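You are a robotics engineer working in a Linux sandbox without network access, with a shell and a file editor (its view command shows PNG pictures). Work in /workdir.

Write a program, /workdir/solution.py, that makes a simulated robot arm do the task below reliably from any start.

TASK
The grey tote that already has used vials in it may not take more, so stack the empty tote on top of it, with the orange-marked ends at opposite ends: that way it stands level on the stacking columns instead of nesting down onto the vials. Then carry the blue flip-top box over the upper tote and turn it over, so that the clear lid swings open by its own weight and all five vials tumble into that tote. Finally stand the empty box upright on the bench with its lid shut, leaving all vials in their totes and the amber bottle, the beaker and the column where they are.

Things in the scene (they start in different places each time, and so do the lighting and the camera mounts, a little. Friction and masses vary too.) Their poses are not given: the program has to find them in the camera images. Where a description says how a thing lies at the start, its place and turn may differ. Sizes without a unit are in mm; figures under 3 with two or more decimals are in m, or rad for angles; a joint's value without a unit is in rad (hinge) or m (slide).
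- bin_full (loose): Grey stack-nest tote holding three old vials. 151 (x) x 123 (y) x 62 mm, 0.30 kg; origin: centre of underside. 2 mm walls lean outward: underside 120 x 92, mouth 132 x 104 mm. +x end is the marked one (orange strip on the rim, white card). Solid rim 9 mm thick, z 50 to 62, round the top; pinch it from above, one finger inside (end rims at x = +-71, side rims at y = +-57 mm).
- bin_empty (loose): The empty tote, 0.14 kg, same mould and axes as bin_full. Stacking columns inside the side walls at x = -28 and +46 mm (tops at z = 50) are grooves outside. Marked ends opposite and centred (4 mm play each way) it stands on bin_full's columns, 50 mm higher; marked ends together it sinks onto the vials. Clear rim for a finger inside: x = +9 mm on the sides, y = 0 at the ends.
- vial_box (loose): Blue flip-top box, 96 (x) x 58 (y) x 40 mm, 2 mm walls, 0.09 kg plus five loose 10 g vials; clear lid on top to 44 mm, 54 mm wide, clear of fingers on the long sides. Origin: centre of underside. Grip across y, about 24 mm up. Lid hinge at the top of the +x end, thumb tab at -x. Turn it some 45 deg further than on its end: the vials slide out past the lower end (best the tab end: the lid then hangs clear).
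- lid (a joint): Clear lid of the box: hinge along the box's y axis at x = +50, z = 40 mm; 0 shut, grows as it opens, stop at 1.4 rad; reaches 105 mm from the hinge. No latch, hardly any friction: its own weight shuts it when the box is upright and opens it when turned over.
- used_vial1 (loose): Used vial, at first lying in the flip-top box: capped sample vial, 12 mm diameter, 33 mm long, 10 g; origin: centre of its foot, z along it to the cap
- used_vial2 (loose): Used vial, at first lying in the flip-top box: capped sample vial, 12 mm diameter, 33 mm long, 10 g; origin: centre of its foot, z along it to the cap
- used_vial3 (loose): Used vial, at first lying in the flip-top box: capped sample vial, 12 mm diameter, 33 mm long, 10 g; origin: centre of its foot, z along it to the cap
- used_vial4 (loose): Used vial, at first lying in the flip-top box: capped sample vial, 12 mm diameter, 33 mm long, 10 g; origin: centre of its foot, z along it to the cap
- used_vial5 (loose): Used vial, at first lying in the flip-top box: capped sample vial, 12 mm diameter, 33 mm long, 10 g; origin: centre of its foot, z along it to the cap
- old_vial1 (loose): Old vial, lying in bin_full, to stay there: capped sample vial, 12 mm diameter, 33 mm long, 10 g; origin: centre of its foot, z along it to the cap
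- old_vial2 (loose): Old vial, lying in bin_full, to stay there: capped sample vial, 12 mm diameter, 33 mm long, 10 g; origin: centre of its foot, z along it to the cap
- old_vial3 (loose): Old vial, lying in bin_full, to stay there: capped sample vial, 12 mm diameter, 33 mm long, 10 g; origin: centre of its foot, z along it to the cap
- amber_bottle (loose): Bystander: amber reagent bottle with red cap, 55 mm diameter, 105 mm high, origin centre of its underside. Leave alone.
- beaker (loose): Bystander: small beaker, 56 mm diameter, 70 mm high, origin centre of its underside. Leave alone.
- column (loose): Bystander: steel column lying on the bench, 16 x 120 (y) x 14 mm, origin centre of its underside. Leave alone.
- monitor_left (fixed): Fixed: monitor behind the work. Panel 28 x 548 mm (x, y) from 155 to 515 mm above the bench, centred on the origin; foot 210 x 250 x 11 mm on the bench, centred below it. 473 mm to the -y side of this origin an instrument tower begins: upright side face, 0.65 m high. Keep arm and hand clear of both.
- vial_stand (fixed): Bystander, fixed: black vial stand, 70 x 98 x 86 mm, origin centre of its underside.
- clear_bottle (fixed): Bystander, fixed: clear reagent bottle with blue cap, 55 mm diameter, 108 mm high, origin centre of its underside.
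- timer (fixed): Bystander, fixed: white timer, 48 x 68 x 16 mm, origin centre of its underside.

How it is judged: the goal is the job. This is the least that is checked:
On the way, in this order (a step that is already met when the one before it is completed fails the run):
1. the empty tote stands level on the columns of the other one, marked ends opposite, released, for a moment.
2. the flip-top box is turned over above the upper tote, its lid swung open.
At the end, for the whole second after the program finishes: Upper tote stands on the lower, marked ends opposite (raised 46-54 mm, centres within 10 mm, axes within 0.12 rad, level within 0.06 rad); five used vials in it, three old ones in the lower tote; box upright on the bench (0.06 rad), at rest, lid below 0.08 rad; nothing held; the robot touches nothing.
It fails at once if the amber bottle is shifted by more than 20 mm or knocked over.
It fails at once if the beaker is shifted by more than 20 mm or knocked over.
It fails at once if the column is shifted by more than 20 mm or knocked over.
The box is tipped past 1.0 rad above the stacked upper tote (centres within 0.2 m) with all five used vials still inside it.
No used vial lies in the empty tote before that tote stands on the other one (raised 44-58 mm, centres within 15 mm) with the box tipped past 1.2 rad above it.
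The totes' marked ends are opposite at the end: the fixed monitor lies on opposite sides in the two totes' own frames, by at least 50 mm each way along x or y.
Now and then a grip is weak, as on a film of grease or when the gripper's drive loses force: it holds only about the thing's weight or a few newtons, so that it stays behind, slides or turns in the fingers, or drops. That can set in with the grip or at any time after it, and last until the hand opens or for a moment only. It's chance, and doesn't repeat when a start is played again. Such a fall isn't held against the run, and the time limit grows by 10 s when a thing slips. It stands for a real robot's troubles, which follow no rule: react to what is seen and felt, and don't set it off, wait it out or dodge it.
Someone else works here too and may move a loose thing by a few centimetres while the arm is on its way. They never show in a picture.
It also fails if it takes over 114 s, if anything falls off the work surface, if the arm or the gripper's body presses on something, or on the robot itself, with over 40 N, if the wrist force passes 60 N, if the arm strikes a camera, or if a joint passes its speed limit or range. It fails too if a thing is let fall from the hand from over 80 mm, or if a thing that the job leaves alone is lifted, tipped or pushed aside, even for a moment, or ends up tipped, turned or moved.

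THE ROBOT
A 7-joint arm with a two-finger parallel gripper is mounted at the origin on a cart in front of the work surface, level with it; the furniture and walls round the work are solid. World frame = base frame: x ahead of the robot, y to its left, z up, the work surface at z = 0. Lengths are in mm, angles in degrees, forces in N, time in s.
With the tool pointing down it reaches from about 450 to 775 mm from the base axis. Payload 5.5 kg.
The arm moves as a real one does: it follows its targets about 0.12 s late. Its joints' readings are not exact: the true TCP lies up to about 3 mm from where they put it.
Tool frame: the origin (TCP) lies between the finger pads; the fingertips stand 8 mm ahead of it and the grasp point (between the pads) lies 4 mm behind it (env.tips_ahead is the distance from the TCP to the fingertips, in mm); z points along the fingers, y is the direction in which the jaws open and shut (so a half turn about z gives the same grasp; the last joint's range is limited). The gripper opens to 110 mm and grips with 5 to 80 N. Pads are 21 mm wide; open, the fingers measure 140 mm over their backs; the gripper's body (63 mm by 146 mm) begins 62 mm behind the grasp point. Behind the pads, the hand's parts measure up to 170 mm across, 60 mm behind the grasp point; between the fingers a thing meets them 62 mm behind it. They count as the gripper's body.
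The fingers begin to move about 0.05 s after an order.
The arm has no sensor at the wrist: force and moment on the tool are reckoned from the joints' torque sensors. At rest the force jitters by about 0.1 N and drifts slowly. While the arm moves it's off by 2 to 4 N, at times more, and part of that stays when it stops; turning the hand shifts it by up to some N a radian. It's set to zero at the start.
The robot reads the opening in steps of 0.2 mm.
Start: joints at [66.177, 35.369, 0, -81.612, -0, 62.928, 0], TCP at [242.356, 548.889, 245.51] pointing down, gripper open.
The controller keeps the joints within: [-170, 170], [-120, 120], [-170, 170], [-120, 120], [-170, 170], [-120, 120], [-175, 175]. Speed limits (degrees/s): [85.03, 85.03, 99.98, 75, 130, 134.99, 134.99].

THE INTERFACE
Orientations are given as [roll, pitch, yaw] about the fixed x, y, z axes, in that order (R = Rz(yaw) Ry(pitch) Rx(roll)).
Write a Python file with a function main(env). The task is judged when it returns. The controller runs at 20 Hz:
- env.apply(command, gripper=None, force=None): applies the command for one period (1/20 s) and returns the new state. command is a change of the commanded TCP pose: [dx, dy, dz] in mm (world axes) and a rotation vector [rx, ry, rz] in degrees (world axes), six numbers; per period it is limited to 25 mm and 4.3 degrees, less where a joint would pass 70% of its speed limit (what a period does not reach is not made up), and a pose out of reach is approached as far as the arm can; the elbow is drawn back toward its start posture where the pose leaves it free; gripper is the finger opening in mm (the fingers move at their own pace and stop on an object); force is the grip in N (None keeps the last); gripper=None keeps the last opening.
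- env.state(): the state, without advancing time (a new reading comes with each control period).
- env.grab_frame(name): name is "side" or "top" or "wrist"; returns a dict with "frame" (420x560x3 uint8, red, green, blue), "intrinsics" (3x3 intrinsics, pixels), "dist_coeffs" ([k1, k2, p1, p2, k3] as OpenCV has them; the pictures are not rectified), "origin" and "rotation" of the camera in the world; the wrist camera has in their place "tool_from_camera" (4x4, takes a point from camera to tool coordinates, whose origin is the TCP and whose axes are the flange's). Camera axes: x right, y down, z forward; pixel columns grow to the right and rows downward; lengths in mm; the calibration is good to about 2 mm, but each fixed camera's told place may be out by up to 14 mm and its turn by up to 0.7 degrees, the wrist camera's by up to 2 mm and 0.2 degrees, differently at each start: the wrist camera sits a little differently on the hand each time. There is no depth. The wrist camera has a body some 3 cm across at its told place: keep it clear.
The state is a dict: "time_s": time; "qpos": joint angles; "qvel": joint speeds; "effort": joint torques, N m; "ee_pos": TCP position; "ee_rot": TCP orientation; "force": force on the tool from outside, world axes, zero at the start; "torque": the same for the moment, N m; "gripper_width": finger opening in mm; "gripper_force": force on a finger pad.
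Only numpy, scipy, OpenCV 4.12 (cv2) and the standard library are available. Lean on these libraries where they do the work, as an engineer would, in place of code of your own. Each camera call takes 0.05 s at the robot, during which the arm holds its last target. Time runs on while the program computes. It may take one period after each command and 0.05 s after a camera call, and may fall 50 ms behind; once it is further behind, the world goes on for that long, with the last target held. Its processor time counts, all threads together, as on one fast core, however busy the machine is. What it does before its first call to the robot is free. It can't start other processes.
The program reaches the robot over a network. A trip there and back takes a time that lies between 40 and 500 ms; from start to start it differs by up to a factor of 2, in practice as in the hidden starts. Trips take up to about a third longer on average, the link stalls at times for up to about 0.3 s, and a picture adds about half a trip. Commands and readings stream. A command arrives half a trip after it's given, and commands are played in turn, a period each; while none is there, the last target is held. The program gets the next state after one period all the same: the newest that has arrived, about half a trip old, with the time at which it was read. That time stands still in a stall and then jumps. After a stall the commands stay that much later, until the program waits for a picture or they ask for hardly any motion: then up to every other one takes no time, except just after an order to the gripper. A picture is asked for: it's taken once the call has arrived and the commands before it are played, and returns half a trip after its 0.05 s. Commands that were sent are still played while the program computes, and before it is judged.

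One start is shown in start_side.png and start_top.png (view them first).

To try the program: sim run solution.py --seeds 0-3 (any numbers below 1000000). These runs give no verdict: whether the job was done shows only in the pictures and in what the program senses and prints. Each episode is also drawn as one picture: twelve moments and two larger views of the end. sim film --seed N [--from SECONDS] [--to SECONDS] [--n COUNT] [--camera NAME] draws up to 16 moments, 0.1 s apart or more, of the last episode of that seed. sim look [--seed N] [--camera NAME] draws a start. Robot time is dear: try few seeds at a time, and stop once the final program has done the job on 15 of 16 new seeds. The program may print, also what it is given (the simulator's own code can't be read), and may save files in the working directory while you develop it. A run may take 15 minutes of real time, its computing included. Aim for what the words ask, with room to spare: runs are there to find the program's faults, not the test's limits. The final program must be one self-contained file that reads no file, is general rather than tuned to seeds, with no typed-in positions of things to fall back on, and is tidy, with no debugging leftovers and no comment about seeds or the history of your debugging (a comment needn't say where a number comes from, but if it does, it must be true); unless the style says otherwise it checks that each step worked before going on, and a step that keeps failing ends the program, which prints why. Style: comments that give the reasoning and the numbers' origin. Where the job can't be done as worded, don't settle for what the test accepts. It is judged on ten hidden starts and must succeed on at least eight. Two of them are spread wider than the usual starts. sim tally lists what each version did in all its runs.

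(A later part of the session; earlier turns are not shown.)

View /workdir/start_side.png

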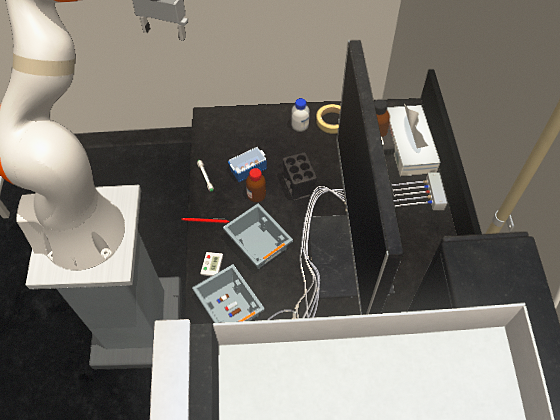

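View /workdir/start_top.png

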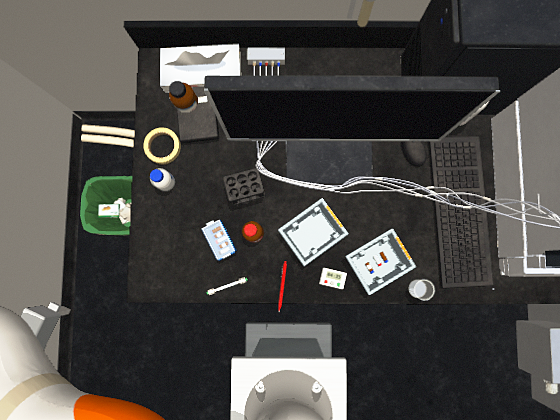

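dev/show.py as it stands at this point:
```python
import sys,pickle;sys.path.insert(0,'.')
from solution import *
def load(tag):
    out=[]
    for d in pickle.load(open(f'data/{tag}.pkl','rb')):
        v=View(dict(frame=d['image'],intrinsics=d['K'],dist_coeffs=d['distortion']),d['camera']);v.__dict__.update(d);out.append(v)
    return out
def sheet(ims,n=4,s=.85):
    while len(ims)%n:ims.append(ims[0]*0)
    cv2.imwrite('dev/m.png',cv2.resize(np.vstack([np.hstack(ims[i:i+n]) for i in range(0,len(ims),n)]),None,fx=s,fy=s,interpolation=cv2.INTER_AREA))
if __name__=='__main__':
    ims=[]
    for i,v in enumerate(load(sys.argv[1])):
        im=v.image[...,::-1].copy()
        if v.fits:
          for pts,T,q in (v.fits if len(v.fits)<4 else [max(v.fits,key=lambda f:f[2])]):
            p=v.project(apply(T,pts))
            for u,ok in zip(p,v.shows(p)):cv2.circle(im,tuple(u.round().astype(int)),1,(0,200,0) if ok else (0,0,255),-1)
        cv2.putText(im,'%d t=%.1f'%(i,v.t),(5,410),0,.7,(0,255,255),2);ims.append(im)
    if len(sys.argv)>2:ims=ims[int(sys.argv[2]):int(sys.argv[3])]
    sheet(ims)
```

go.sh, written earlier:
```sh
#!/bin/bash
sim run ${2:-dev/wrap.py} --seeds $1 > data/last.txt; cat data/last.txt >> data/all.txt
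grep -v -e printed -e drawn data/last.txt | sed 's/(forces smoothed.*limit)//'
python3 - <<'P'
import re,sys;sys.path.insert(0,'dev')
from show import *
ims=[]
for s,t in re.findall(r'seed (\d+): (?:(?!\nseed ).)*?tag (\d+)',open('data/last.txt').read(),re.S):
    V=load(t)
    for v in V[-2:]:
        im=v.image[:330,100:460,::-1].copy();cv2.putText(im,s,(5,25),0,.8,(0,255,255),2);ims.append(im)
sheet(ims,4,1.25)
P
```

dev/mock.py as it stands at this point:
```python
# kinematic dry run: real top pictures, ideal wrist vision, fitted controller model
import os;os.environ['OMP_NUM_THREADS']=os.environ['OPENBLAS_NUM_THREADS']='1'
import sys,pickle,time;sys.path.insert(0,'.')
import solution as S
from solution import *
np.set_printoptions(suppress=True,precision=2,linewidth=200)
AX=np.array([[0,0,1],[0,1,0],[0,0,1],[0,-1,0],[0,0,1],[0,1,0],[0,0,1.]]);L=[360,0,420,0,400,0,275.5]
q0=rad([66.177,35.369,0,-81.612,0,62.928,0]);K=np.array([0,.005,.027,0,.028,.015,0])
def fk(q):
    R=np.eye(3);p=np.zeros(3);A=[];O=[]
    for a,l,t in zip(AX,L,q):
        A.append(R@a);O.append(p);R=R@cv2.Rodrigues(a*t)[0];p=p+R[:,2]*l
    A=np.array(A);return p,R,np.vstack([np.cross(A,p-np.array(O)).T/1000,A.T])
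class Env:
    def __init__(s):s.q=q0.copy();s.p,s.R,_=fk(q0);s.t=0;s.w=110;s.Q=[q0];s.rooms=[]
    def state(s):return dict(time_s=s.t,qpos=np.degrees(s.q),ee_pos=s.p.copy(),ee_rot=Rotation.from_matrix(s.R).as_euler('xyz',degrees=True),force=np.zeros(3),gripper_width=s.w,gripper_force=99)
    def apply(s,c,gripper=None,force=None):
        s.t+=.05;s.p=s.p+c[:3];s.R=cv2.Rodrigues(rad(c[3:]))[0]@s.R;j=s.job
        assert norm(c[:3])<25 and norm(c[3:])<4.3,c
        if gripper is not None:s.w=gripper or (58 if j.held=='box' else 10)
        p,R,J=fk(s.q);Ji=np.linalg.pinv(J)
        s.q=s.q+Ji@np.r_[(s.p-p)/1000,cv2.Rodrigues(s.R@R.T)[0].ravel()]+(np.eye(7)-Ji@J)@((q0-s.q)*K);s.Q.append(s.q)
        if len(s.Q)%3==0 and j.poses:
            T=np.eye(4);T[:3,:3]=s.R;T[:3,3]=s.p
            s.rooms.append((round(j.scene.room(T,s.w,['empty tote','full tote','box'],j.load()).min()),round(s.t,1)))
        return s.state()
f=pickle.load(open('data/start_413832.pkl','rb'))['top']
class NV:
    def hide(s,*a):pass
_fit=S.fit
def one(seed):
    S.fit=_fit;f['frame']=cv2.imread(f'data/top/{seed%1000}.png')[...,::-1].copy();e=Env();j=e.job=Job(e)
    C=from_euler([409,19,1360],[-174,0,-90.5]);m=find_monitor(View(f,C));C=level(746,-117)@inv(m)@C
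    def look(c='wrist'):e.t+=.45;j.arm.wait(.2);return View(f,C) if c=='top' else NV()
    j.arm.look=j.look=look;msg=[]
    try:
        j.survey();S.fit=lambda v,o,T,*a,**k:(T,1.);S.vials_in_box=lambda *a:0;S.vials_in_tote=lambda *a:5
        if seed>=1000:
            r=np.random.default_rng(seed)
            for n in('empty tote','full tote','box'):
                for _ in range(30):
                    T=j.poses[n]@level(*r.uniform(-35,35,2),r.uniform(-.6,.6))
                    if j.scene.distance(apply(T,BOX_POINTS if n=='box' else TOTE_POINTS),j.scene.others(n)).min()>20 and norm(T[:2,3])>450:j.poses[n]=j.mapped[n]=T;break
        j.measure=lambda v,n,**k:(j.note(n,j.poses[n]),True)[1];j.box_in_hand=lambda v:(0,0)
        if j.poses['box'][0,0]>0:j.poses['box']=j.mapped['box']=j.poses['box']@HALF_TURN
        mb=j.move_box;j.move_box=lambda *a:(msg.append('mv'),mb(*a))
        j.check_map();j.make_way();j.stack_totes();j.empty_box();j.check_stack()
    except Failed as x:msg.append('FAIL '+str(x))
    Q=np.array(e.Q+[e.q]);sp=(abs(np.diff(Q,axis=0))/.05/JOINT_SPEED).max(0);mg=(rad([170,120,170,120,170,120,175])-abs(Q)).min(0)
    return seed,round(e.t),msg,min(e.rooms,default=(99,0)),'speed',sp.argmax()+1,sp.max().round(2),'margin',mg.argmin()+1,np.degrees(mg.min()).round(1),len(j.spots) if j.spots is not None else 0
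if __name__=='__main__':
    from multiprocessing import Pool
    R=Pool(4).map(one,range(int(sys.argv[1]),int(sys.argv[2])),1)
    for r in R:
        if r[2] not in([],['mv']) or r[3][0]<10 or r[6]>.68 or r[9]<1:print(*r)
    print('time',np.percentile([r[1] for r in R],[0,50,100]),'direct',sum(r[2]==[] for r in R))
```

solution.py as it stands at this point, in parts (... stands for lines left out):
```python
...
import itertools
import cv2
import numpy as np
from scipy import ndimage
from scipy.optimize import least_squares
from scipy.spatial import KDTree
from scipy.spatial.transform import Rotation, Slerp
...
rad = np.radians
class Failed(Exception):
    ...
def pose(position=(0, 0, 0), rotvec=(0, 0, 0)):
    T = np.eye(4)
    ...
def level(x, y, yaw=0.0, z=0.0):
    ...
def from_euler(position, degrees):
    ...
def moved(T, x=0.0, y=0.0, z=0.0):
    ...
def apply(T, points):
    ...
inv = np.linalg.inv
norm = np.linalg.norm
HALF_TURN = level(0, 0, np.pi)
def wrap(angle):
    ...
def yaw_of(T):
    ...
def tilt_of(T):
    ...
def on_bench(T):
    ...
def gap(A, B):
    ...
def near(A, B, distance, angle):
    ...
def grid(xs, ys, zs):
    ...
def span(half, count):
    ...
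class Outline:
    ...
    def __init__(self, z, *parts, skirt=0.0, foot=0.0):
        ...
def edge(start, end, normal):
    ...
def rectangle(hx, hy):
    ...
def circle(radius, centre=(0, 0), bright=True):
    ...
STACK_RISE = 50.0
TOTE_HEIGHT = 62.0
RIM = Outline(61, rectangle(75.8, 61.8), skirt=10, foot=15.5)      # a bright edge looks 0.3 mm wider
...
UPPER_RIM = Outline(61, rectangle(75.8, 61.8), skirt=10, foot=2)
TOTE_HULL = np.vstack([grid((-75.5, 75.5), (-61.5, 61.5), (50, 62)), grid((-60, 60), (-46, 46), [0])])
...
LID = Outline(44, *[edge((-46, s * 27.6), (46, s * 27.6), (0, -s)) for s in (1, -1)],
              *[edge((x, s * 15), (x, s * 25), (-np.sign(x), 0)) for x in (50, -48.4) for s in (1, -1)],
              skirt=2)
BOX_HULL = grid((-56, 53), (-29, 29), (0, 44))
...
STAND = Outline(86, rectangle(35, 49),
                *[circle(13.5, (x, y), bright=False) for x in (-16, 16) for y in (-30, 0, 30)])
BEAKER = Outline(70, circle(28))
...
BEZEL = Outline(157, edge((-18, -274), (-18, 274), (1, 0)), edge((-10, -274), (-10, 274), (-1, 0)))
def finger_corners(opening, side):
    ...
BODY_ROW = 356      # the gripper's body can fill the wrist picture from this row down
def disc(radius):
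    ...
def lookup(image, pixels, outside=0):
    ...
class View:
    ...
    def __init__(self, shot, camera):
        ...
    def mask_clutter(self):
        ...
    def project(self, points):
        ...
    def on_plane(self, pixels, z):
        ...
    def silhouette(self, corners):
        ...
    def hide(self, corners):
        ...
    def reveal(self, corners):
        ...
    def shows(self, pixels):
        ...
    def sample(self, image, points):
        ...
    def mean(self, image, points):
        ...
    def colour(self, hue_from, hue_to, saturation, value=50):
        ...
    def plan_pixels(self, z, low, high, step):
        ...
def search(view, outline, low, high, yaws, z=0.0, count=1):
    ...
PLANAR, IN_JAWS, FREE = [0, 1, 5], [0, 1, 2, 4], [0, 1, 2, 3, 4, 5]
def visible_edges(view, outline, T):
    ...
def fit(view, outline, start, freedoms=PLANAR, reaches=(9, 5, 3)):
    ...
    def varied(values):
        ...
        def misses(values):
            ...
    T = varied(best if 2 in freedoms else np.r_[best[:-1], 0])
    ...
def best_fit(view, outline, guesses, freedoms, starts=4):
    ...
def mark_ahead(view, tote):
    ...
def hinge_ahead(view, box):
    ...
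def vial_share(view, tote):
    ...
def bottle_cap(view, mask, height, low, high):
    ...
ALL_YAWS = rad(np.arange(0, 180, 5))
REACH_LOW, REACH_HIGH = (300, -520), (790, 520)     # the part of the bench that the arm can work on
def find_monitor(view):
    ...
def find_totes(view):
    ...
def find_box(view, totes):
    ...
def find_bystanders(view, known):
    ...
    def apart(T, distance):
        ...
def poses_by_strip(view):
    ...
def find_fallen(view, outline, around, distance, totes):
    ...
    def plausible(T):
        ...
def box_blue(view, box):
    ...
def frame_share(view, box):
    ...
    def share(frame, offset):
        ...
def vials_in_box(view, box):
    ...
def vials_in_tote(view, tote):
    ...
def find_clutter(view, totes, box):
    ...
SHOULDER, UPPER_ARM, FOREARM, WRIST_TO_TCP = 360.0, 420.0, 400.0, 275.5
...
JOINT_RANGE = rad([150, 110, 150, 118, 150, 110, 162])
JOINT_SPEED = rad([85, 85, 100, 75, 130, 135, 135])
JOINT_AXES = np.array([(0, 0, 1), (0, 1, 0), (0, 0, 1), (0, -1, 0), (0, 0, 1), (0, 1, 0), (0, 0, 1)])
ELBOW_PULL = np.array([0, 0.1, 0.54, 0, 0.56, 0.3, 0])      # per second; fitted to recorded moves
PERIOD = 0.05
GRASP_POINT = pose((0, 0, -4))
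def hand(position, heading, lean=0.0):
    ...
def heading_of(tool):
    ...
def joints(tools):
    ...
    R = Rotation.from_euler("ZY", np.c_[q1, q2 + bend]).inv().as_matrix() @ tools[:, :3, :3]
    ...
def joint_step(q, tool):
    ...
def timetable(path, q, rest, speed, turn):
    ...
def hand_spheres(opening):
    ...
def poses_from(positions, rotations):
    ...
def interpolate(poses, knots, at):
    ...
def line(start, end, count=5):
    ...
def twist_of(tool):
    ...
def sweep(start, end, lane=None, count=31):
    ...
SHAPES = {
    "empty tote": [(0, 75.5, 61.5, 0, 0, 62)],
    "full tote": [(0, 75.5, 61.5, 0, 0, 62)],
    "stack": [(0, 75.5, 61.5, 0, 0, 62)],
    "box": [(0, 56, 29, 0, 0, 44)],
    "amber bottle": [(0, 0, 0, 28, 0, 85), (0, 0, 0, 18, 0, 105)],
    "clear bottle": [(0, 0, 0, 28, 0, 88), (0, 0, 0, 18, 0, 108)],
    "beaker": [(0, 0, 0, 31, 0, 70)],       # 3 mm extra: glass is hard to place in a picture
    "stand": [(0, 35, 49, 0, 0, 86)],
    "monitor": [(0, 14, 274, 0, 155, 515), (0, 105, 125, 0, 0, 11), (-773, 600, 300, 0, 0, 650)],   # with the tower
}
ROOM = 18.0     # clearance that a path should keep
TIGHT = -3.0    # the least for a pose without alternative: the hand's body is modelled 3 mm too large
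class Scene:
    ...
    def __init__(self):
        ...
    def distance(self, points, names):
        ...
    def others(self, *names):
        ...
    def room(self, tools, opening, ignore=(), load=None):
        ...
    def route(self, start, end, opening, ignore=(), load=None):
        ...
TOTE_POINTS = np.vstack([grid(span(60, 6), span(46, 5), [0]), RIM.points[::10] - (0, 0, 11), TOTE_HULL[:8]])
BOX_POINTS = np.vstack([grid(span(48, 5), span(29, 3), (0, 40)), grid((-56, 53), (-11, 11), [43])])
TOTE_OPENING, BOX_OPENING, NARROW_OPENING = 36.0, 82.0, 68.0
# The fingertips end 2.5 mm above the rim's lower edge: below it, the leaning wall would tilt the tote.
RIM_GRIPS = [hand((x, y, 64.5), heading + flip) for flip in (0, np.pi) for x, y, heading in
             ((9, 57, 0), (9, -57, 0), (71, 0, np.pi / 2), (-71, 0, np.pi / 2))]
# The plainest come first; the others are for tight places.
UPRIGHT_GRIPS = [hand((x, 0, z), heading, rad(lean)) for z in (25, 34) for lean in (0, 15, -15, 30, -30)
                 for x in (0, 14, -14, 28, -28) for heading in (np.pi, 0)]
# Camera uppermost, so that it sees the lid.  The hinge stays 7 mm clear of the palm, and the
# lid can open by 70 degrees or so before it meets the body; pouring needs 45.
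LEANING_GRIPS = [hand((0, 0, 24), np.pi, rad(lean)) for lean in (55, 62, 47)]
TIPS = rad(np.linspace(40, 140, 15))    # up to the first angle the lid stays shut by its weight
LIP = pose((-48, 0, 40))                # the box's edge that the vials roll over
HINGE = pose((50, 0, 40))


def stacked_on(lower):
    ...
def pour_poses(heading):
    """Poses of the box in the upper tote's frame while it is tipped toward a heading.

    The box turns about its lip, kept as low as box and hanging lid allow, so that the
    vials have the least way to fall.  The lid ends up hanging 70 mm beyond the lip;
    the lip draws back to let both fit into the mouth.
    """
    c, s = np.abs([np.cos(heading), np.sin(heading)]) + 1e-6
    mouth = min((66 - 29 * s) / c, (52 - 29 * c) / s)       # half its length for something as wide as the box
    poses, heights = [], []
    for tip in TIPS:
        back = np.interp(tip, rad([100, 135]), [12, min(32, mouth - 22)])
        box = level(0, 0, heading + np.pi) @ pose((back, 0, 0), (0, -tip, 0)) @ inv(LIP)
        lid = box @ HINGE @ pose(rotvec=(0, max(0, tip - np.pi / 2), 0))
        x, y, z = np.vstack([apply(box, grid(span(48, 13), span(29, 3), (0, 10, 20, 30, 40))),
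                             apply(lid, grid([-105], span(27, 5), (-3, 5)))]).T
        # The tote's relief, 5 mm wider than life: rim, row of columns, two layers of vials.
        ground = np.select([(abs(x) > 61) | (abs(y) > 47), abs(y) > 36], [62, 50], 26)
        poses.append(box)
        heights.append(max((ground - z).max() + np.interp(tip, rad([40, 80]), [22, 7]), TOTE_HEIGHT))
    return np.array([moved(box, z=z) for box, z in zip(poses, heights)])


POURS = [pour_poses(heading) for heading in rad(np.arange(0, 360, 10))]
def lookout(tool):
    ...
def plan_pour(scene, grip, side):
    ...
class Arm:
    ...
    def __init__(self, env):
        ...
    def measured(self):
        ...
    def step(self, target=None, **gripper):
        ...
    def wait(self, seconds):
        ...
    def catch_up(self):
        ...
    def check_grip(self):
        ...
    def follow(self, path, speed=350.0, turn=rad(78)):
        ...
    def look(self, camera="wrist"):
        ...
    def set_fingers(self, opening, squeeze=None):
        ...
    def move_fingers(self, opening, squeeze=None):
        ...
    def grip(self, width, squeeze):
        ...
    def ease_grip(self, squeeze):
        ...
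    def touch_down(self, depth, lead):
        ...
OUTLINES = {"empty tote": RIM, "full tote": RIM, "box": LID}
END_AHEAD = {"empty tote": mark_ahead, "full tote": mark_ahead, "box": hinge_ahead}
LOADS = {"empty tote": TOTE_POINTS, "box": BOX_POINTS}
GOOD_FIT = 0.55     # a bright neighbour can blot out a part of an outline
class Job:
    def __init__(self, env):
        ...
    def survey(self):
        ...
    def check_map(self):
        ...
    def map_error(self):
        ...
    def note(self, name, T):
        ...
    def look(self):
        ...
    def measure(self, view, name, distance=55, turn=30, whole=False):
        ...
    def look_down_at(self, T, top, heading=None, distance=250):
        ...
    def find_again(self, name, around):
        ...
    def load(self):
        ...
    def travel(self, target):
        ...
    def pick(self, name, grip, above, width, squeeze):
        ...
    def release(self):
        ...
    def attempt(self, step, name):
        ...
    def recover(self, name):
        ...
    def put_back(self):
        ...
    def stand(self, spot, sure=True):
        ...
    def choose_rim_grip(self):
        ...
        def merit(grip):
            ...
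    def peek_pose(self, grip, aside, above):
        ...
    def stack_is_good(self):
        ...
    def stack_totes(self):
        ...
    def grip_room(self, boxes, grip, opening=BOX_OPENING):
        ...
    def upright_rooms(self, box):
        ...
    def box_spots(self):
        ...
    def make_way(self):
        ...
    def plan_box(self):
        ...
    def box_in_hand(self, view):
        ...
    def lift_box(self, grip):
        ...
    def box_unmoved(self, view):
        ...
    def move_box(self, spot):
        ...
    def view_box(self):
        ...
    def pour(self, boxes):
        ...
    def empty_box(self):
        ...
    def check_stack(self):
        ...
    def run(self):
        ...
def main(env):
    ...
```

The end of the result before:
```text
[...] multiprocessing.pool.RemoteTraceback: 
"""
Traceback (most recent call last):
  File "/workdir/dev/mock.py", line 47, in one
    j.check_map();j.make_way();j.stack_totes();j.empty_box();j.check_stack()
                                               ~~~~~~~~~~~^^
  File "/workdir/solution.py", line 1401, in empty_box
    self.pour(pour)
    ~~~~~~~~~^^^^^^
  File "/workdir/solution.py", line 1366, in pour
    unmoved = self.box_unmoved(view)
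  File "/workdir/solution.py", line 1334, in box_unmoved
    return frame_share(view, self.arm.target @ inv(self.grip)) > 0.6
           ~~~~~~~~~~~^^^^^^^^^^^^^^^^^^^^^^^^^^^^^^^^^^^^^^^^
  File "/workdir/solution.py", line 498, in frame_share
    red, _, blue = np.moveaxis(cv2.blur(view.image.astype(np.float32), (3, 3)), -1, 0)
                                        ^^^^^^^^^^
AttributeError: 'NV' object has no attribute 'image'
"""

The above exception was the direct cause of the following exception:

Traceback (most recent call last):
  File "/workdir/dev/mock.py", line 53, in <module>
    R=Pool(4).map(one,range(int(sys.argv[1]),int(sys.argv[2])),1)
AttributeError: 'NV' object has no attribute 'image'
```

```bash
cd /workdir; sed -i 's/S.vials_in_box=lambda \*a:0;/S.vials_in_box=lambda *a:0;S.frame_share=lambda *a:1;/' dev/mock.py; python3 dev/mock.py 0 140;  python3 dev/mock.py 1000 1140; sed -n 1,190p solution.py
```

```text
51 61 ['mv', 'mv'] (7, 31.8) speed 1 0.56 margin 4 10.0 35
54 57 ['mv'] (9, 26.8) speed 1 0.56 margin 4 6.9 32
76 57 ['mv'] (8, 9.1) speed 7 0.56 margin 4 15.1 33
95 58 ['mv'] (10, 27.4) speed 4 0.71 margin 4 2.3 61
106 57 ['mv'] (10, 14.5) speed 4 0.8 margin 4 4.4 61
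115 60 ['mv', 'mv'] (11, 6.8) speed 1 0.56 margin 4 8.6 58
120 57 ['mv'] (7, 10.3) speed 1 0.56 margin 4 16.2 41
134 63 ['mv', 'mv'] (24, 21.4) speed 1 0.56 margin 4 5.3 70
time [42. 54. 63.] direct 12
1032 51 ['mv'] (9, 11.5) speed 1 0.56 margin 4 9.2 48
1057 64 ['mv', 'mv'] (15, 31.6) speed 1 0.56 margin 4 4.4 48
1074 62 ['mv', 'mv'] (16, 6.7) speed 1 0.58 margin 4 2.3 55
1100 57 ['mv'] (22, 47.0) speed 4 0.71 margin 4 6.7 68
1106 57 ['mv'] (21, 15.0) speed 4 0.76 margin 4 4.4 61
1126 59 ['mv'] (21, 49.3) speed 4 0.82 margin 2 13.4 59
time [43. 54. 64.] direct 12
"""Stack the empty tote on the full one, then empty the flip-top box into it.

Units are mm, radians, N and s; a pose is a 4x4 matrix.

The top camera gives a rough map of the bench.  Every grip and every placing is
then measured with the wrist camera, by fitting the thing's outline to the
picture, and measured again from close by in case somebody has moved it.

Pouring turns the box by 135 degrees about the jaw axis.  Gripped from straight
above, that would put the wrist below the bench, so the box is gripped with the
hand leaning far over the hinge end.  Where the arm cannot do that, the box is
first stood on a free spot, turned so that it can.

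The opening and the grip force are watched while anything is carried.  A weak or
shifted grip is renewed on the bench; a thing that has fallen is looked for.
"""
import itertools

import cv2
import numpy as np
from scipy import ndimage
from scipy.optimize import least_squares
from scipy.spatial import KDTree
from scipy.spatial.transform import Rotation, Slerp

cv2.setNumThreads(1)    # the processor time of all threads is charged
rad = np.radians


class Failed(Exception):
    """A step did not work; the text says why."""


# ------------------------------------------------------------------ geometry

def pose(position=(0, 0, 0), rotvec=(0, 0, 0)):
    T = np.eye(4)
    T[:3, :3] = cv2.Rodrigues(np.array(rotvec, float))[0]
    T[:3, 3] = position
    return T


def level(x, y, yaw=0.0, z=0.0):
    return pose((x, y, z), (0, 0, yaw))


def from_euler(position, degrees):
    return pose(position, Rotation.from_euler("xyz", degrees, degrees=True).as_rotvec())


def moved(T, x=0.0, y=0.0, z=0.0):
    """T shifted along the world's axes."""
    return pose((x, y, z)) @ T


def apply(T, points):
    """Points (M, 3) through one pose or through a stack of poses."""
    return np.asarray(points, float) @ np.swapaxes(T[..., :3, :3], -1, -2) + T[..., None, :3, 3]


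inv = np.linalg.inv
norm = np.linalg.norm
HALF_TURN = level(0, 0, np.pi)


def wrap(angle):
    return (angle + np.pi) % (2 * np.pi) - np.pi


def yaw_of(T):
    return np.arctan2(T[1, 0], T[0, 0])


def tilt_of(T):
    return np.arccos(np.clip(T[2, 2], -1, 1))


def on_bench(T):
    return abs(T[2, 3]) < 1 and tilt_of(T) < 0.01


def gap(A, B):
    """Distance and angle between two poses."""
    cosine = (np.trace(A[:3, :3].T @ B[:3, :3]) - 1) / 2
    return norm(A[:3, 3] - B[:3, 3]), np.arccos(np.clip(cosine, -1, 1))


def near(A, B, distance, angle):
    d, a = gap(A, B)
    return d < distance and a < angle


def grid(xs, ys, zs):
    return np.array(list(itertools.product(xs, ys, zs)), float)


def span(half, count):
    return np.linspace(-half, half, count)


# -------------------------------------------------------------------- things
# Sizes are those of the task sheet unless a comment says otherwise.

class Outline:
    """Edge points in a level plane of a thing, with normals toward the brighter side."""

    def __init__(self, z, *parts, skirt=0.0, foot=0.0):
        edges = np.vstack(parts)
        self.z = z
        self.skirt = skirt      # height of the equally bright upright face below the edge
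        self.foot = foot        # how far inside the edge an equally bright wall meets z = 0
        self.points = np.c_[edges[:, :2], np.full(len(edges), z)]
        self.normals = np.c_[edges[:, 2:], np.zeros(len(edges))]


def edge(start, end, normal):
    count = int(norm(np.subtract(end, start)) / 2) + 1
    return np.c_[np.linspace(start, end, count), np.tile(normal, (count, 1))]


def rectangle(hx, hy):
    """The sides of a bright rectangle, without its rounded corners."""
    return np.vstack([edge((s * hx, 4 - hy), (s * hx, hy - 4), (-s, 0)) for s in (1, -1)]
                     + [edge((4 - hx, s * hy), (hx - 4, s * hy), (0, -s)) for s in (1, -1)])


def circle(radius, centre=(0, 0), bright=True):
    angles = np.arange(0, 2 * np.pi, 2 / radius)
    outward = np.c_[np.cos(angles), np.sin(angles)]
    return np.c_[outward * radius + centre, -outward if bright else outward]


STACK_RISE = 50.0
TOTE_HEIGHT = 62.0
RIM = Outline(61, rectangle(75.8, 61.8), skirt=10, foot=15.5)      # a bright edge looks 0.3 mm wider
# On the stack, the lower rim shows beyond any side that the camera sees from outside.
UPPER_RIM = Outline(61, rectangle(75.8, 61.8), skirt=10, foot=2)
TOTE_HULL = np.vstack([grid((-75.5, 75.5), (-61.5, 61.5), (50, 62)), grid((-60, 60), (-46, 46), [0])])
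# The lid's white frame, less the hinge and the tab; measured in wrist pictures.
LID = Outline(44, *[edge((-46, s * 27.6), (46, s * 27.6), (0, -s)) for s in (1, -1)],
              *[edge((x, s * 15), (x, s * 25), (-np.sign(x), 0)) for x in (50, -48.4) for s in (1, -1)],
              skirt=2)
BOX_HULL = grid((-56, 53), (-29, 29), (0, 44))
# The stand's top plate with its six holes; these were measured in a top picture.
STAND = Outline(86, rectangle(35, 49),
                *[circle(13.5, (x, y), bright=False) for x in (-16, 16) for y in (-30, 0, 30)])
BEAKER = Outline(70, circle(28))
# The thin bright line along the foot of the monitor's screen.
BEZEL = Outline(157, edge((-18, -274), (-18, 274), (1, 0)), edge((-10, -274), (-10, 274), (-1, 0)))


def finger_corners(opening, side):
    """One finger in the tool frame: 15 mm thick, from its tip to the body."""
    return grid((-12, 12), (side * opening / 2, side * (opening / 2 + 15)), (8, -66))


# -------------------------------------------------------------------- vision

BODY_ROW = 356      # the gripper's body can fill the wrist picture from this row down


def disc(radius):
    return cv2.getStructuringElement(cv2.MORPH_ELLIPSE, (2 * radius + 1,) * 2)


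def lookup(image, pixels, outside=0):
    return ndimage.map_coordinates(image, pixels.T[::-1], order=0, cval=outside).T


class View:
    """One picture, with its camera's pose and a mask of what the hand hides."""

    def __init__(self, shot, camera):
        self.image = shot["frame"]
        self.K = np.array(shot["intrinsics"], float)
        self.distortion = np.array(shot["dist_coeffs"], float)
        self.camera = camera
        self.hidden = np.zeros(self.image.shape[:2], np.uint8)
        # Red separates the rim and the lid from both the bench and the blue box.
        self.red = self.image[..., 0].astype(np.float32)
        self.hsv = cv2.cvtColor(self.image, cv2.COLOR_RGB2HSV)
        self.solid = np.ones_like(self.hidden)      # where a tote or the box can be

    def mask_clutter(self):
        """For close views: totes and box are broad, and either bright or bluer than the bench.
        What is bright but thin is a cable, and hides what is behind it."""
        red, green, _ = np.moveaxis(cv2.blur(self.image.astype(np.float32), (3, 3)), -1, 0)
        tint = (green - red) / (green + 10)
        dark = (green > 30) & (green < 120) & (self.hidden == 0)
        neutral = min(np.percentile(tint[dark], 30), 0.01) if dark.any() else 0.0
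```

```bash
cd /workdir; sed -i 's/Pouring turns the box by 135 degrees/Pouring turns the box by 140 degrees/; s/The lid ends up hanging 70 mm beyond/The lid ends up hanging 75 mm beyond/; s/before it meets the body; pouring needs 45/before it meets the body; pouring needs 50/' solution.py; grep -n -i -e seed -e debug -e 'open(' solution.py; md5sum solution.py
cat > dev/fin.sh <<'E'
#!/bin/bash
sim run solution.py --seeds $1 > data/last.txt; cat data/last.txt >> data/final.txt
grep -v -e printed -e drawn data/last.txt | sed 's/(forces smoothed.*limit)//'
python3 - <<'P'
import re,cv2,numpy as np
ims=[]
for s,p in re.findall(r'seed (\d+) drawn, picture: (\S+)',open('data/last.txt').read()):
    I=cv2.imread(p)[675:];im=np.hstack([I[:360,90:510],I[50:410,690:1170]]).copy();cv2.putText(im,s,(5,25),0,.8,(0,255,255),2);ims.append(cv2.convertScaleAbs(im,alpha=1.6))
if len(ims)%2:ims.append(ims[0]*0)
cv2.imwrite('dev/m.png',np.vstack([np.hstack(ims[i:i+2]) for i in range(0,len(ims),2)]))
P
E
chmod +x dev/fin.sh; dev/fin.sh 5000-5007
```

View /workdir/dev/m.png

```text
06b4f8a093a89f16485f786c5cb82b9f  solution.py
seed 5000: ran (67.06 s, 2.98 s of it while the program computed)
  peaks : {'wrist_N': 28.99, 'joint_speed': 0.56}; upsets: ['bin_empty was moved 32 mm at 4.1 s']
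    The totes are stacked and the box is empty; 5 of its 5 vials show in the upper tote.
seed 5001: ran (61.67 s, 2.94 s of it while the program computed)
  peaks : {'wrist_N': 18.11, 'joint_speed': 0.56}
    The totes are stacked and the box is empty; 5 of its 5 vials show in the upper tote.
seed 5002: ran (89.22 s, 3.48 s of it while the program computed)
  peaks : {'wrist_N': 32.52, 'joint_speed': 0.55}; upsets: ['bin_empty was moved 31 mm at 4.3 s']
    15.2 s: the opening went from 9.9 to 0.5 mm
    56.4 s: the grip is down to 12.3 N
    The totes are stacked and the box is empty; 5 of its 5 vials show in the upper tote.
seed 5003: ran (51.01 s, 4.47 s of it while the program computed)
  peaks : {'wrist_N': 21.44, 'joint_speed': 0.53}; upsets: ['bin_empty was moved 25 mm at 9.2 s']
    26.3 s: the upper tote does not stand level on the columns
    34.9 s: the grip is down to 8.9 N
    48.0 s: the tote has come down on the lower rim
    48.2 s: there is no room where the hand has to go
    48.5 s: there is no room where the hand has to go
    48.8 s: there is no room where the hand has to go
    49.1 s: there is no room where the hand has to go
    Giving up: there is no room where the hand has to go.
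seed 5004: ran (59.74 s, 2.76 s of it while the program computed)
  peaks : {'wrist_N': 23.85, 'joint_speed': 0.56}
    The totes are stacked and the box is empty; 5 of its 5 vials show in the upper tote.
seed 5005: ran (75.13 s, 3.13 s of it while the program computed)
  peaks : {'wrist_N': 26.42, 'joint_speed': 0.56}
    43.7 s: there is no longer room for this pour
    The totes are stacked and the box is empty; 5 of its 5 vials show in the upper tote.
seed 5006: ran (78.78 s, 2.97 s of it while the program computed)
  peaks : {'wrist_N': 14.64, 'joint_speed': 0.61}
    The totes are stacked and the box is empty; 5 of its 5 vials show in the upper tote.
seed 5007: ran (63.83 s, 2.75 s of it while the program computed)
  peaks : {'wrist_N': 14.66, 'joint_speed': 0.56}
    The totes are stacked and the box is empty; 4 of its 5 vials show in the upper tote.
8 run
```

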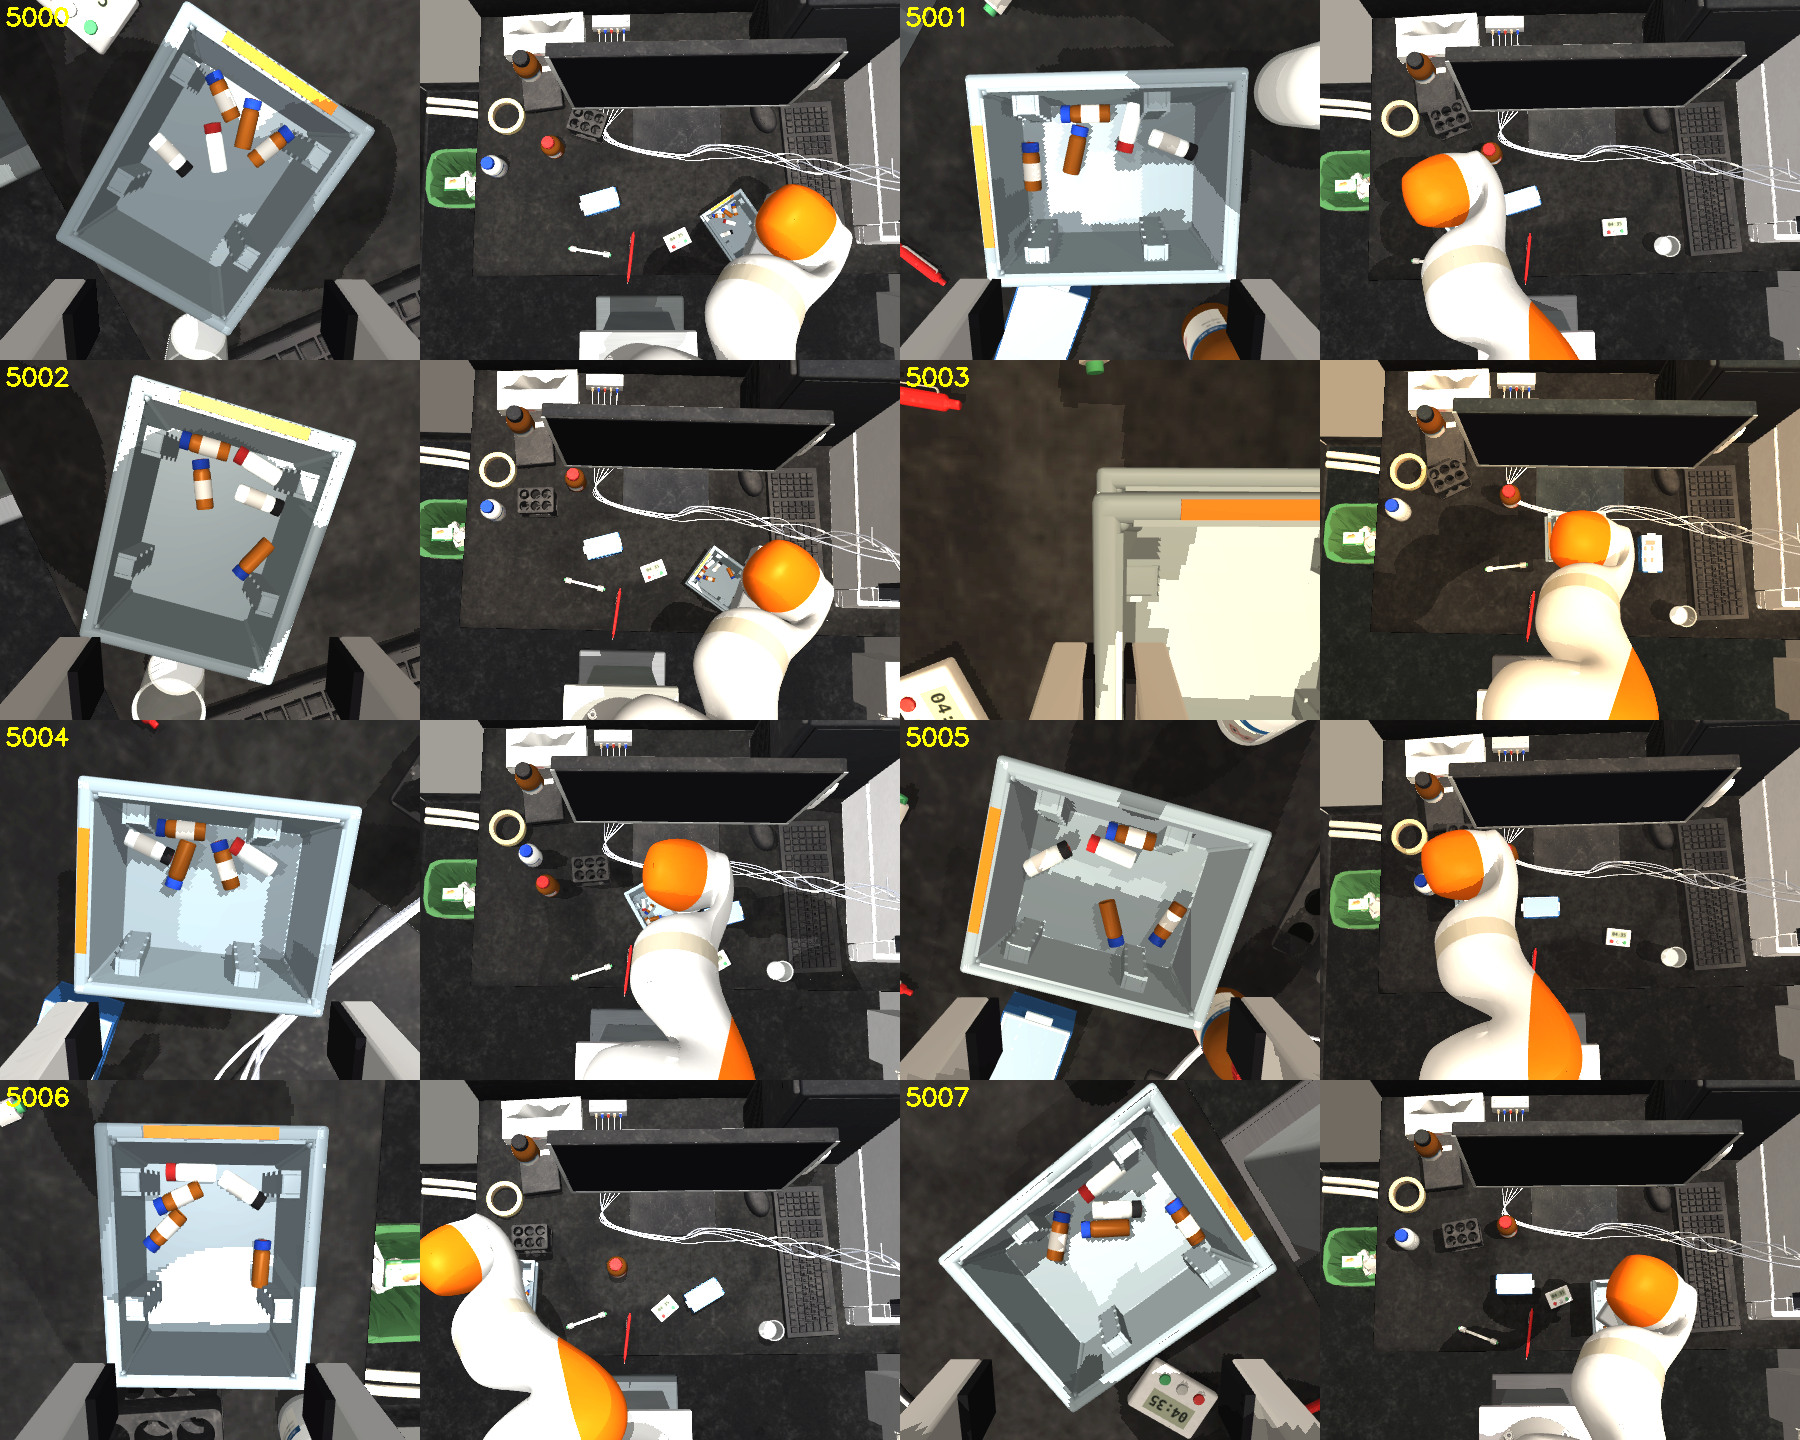

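```bash
cd /workdir; dev/go.sh 5003,5005; set -- $(grep -o 'tag [0-9]*' data/last.txt | cut -c5-); sed -n 5,60p data/$1.log | cut -c1-500; grep -e plan_ -e '###' -e survey -e box_in data/$2.log; python3 dev/show.py $1 0 16
```

View /workdir/dev/m.png

```text
seed 5003: ran (50.82 s, 4.28 s of it while the program computed)
  peaks : {'wrist_N': 20.56, 'joint_speed': 0.52}; upsets: ['bin_empty was moved 25 mm at 9.1 s']
    26.1 s: the upper tote does not stand level on the columns
    34.5 s: the grip is down to 35.8 N
    47.8 s: the tote has come down on the lower rim
    48.0 s: there is no room where the hand has to go
    48.4 s: there is no room where the hand has to go
    48.6 s: there is no room where the hand has to go
    49.0 s: there is no room where the hand has to go
    Giving up: there is no room where the hand has to go.
    tag 39322 ended at 49.2167
seed 5005: ran (80.26 s, 3.04 s of it while the program computed)
  peaks : {'wrist_N': 26.42, 'joint_speed': 0.56}
    11.6 s: the grip is down to 33.6 N
    48.8 s: there is no longer room for this pour
    The totes are stacked and the box is empty; 5 of its 5 vials show in the upper tote.
    tag 38157 ended at 78.8667
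2 run
   2.6 survey -> None ({'empty tote': '(398.3 195.7 0.0 y61.7 t0.0)', 'full tote': '(564.3 -92.6 0.0 y-88.2 t0.0)', 'box': '(528.2 -311.5 0.0 y1.0 t0.0)', 'monitor': '(750.0 -120.0 0.0 y0.0 t0.0)', 'amber bottle': '(682.9 79.1 0.0 y0.0 t0.0)', 'clear bottle': '(640.9 386.2 0.0 y0.0 t0.0)', 'stand': '(730.0 247.5 0.0 y30.0 t0.0)', 'beaker': '(361.0 -386.5 0.0 y0.0 t0.0)'}, 40)
   6.4 look 1 [-20.  39. -15. -87.  12.  56.  -8.] [-4.4 -3.9  1.3] 110.594 0.0
   6.4    fit (525.8 -308.4 0.0 y0.6 t0.0) 1.000
   8.0 look 2 [ -5.  32.  -5. -94.   4.  53.  -3.] [-3.2 -4.8  1.3] 110.594 0.0
   8.0    fit (560.5 -89.6 0.0 y-88.7 t0.0) 0.806
   9.9 look 3 [  13.   22.   14. -116.   -7.   43.  -30.] [ 0.8 -1.6  1. ] 36.058 0.0
   9.9    fit (396.0 198.8 0.0 y61.7 t0.0) 0.000
   9.9    fit (371.2 193.6 0.0 y61.5 t0.0) 1.000
   9.9    fit (389.9 228.1 0.0 y61.5 t0.0) 0.586
   9.9    fit (403.2 252.5 0.0 y61.4 t0.0) 0.517
  11.4 look 4 [  15.   36.    9. -112.  -10.   33.  -31.] [-0.5 -0.2  1.7] 36.058 0.0
  11.4    fit (370.9 194.1 0.0 y61.3 t0.0) 1.000
  12.6      g 60 9.9 12.57
  12.7 pick empty tote -> None 
  14.1 look 5 [  17.   36.    7. -112.   -7.   33.  -33.] [-0.4 -1.3 -0.7] 9.922 58.8
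  14.1    fit (371.3 194.0 30.0 y61.2 t0.0) 1.000
  16.2 look 6 [-15.  40.  10. -92.  -8.  49. -93.] [0.  0.4 0.3] 9.922 58.8
  16.2    fit (565.0 -91.7 0.0 y-86.4 t0.0) 0.692
  16.3    fit (569.0 -85.2 0.0 y-96.9 t0.0) 0.207
  16.3    fit (551.2 -592.6 0.5 y-87.9 t0.0) 0.000
  16.3    fit (565.4 -208.1 -0.5 y-94.5 t0.0) 0.000
  21.2 touch_down -> False (array([621. , -79.1, 119. ]), array([-1.3, -0.2,  6.3]))
  21.5      g 15 10.4 21.48
  23.5 touch_down -> True (array([621.3, -78.8, 113.2]), array([-0.7,  3.2, 15.1]))
  23.7 FORCE [-0.3  4.3 21.6] 16.099547561079817
  23.8      g 31 10.2 23.78
  23.8      g 0 11.9 23.82
  24.8 release -> None 
  26.1 look 7 [ -11.   34.   -0.  -87.    0.   58. -104.] [0.9 2.6 1.4] 36.058 0.0
  26.1    fit (567.1 -97.6 53.6 y93.3 t6.2) 0.881
  26.1 ### 26.1 s: the upper tote does not stand level on the columns
  27.7 look 8 [ -12.   29.    0.  -79.   -0.   72. -106.] [-1.   1.6  0.3] 36.058 0.0
  27.7    fit (567.3 -97.4 53.2 y93.4 t5.9) 0.840
  27.9    fit (580.9 -70.0 -3.4 y1.5 t18.5) 0.549
  27.9    fit (557.0 -121.9 -14.0 y93.6 t7.6) 0.500
  28.0    fit (574.9 -123.2 -17.6 y92.5 t12.7) 0.632
  28.2    fit (542.2 -68.5 65.2 y8.0 t39.2) 0.414
  28.3    fit (554.9 -128.9 19.2 y0.3 t14.7) 0.431
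  30.2 look 9 [ -12.   32.    1.  -84.   -0.   64. -108.] [0.4 1.4 2.4] 36.058 0.0
  30.2    fit (567.3 -97.6 53.0 y93.4 t6.3) 0.874
  30.2    fit (564.4 -85.7 0.0 y94.1 t0.0) 0.132
  30.2 find_again empty tote -> None (567.3 -97.6 53.0 y93.4 t6.3)
  31.4 look 10 [ -11.   34.   -0.  -86.    0.   60. -105.] [-0.5  2.   1.6] 36.058 0.0
  31.4    fit (567.0 -97.6 53.0 y93.3 t6.3) 0.889
  31.4    fit (567.0 -97.6 53.0 y93.3 t6.3) 0.889
  31.4    fit (567.0 -97.6 53.0 y93.3 t6.3) 0.889
  31.5    fit (568.4 -121.7 55.7 y93.3 t6.3) 0.578
  33.0 look 11 [  -3.   34.   -4. -103.   -6.   42.  -95.] [-0.3  1.9  1.2] 36.058 0.0
  33.0    fit (565.1 -94.4 52.6 y91.6 t6.3) 0.882
  33.0    fit (565.0 -94.4 52.6 y91.6 t6.3) 0.902
  33.0    fit (565.3 -99.6 53.2 y92.0 t6.3) 0.750
  33.1    fit (565.0 -94.4 52.6 y91.6 t6.3) 0.882
  34.3      g 59 10.2 34.32
  34.5 pick empty tote -> None 
  34.5      g 36 10.4 34.49
  34.5 ### 34.5 s: the grip is down to 35.8 N
   2.5 survey -> None ({'empty tote': '(426.5 -93.5 0.0 y-146.4 t0.0)', 'full tote': '(545.2 149.8 0.0 y4.8 t0.0)', 'box': '(543.0 -314.6 0.0 y22.9 t0.0)', 'monitor': '(737.5 -130.0 0.0 y0.0 t0.0)', 'amber bottle': '(677.8 73.4 0.0 y0.0 t0.0)', 'clear bottle': '(597.6 303.9 0.0 y0.0 t0.0)', 'stand': '(725.0 190.0 0.0 y0.0 t0.0)', 'beaker': '(378.0 -379.0 0.0 y0.0 t0.0)'}, 42)
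  11.6 ### 11.6 s: the grip is down to 33.6 N
  31.5 plan_pour -> 35.104 . 
  31.5 plan_pour -> 35.104 . 
  31.5 plan_box -> (-3.3 0.0 21.7 y-0.0 t125.0) . (535.9 -6.5 0.0 y-90.0 t0.0) 
  35.6 box_in_hand -> 2.094 0.002 
  41.9 plan_pour -> 35.104 . 
  41.9 plan_pour -> 35.104 . 
  41.9 plan_box -> (-3.3 0.0 21.7 y-0.0 t125.0) . None 
  46.4 box_in_hand -> 2.120 0.002 
  48.8 ### 48.8 s: there is no longer room for this pour
  51.1 box_in_hand -> 0.032 0.000 
  56.9 plan_pour -> 35.413 . 
  56.9 plan_pour -> 35.104 . 
  56.9 plan_box -> (-3.3 0.0 21.7 y-0.0 t125.0) . None 
  61.5 box_in_hand -> 2.118 0.001 
  71.9 box_in_hand -> 0.135 0.001 
  78.9 ### The totes are stacked and the box is empty; 5 of its 5 vials show in the upper tote.
```

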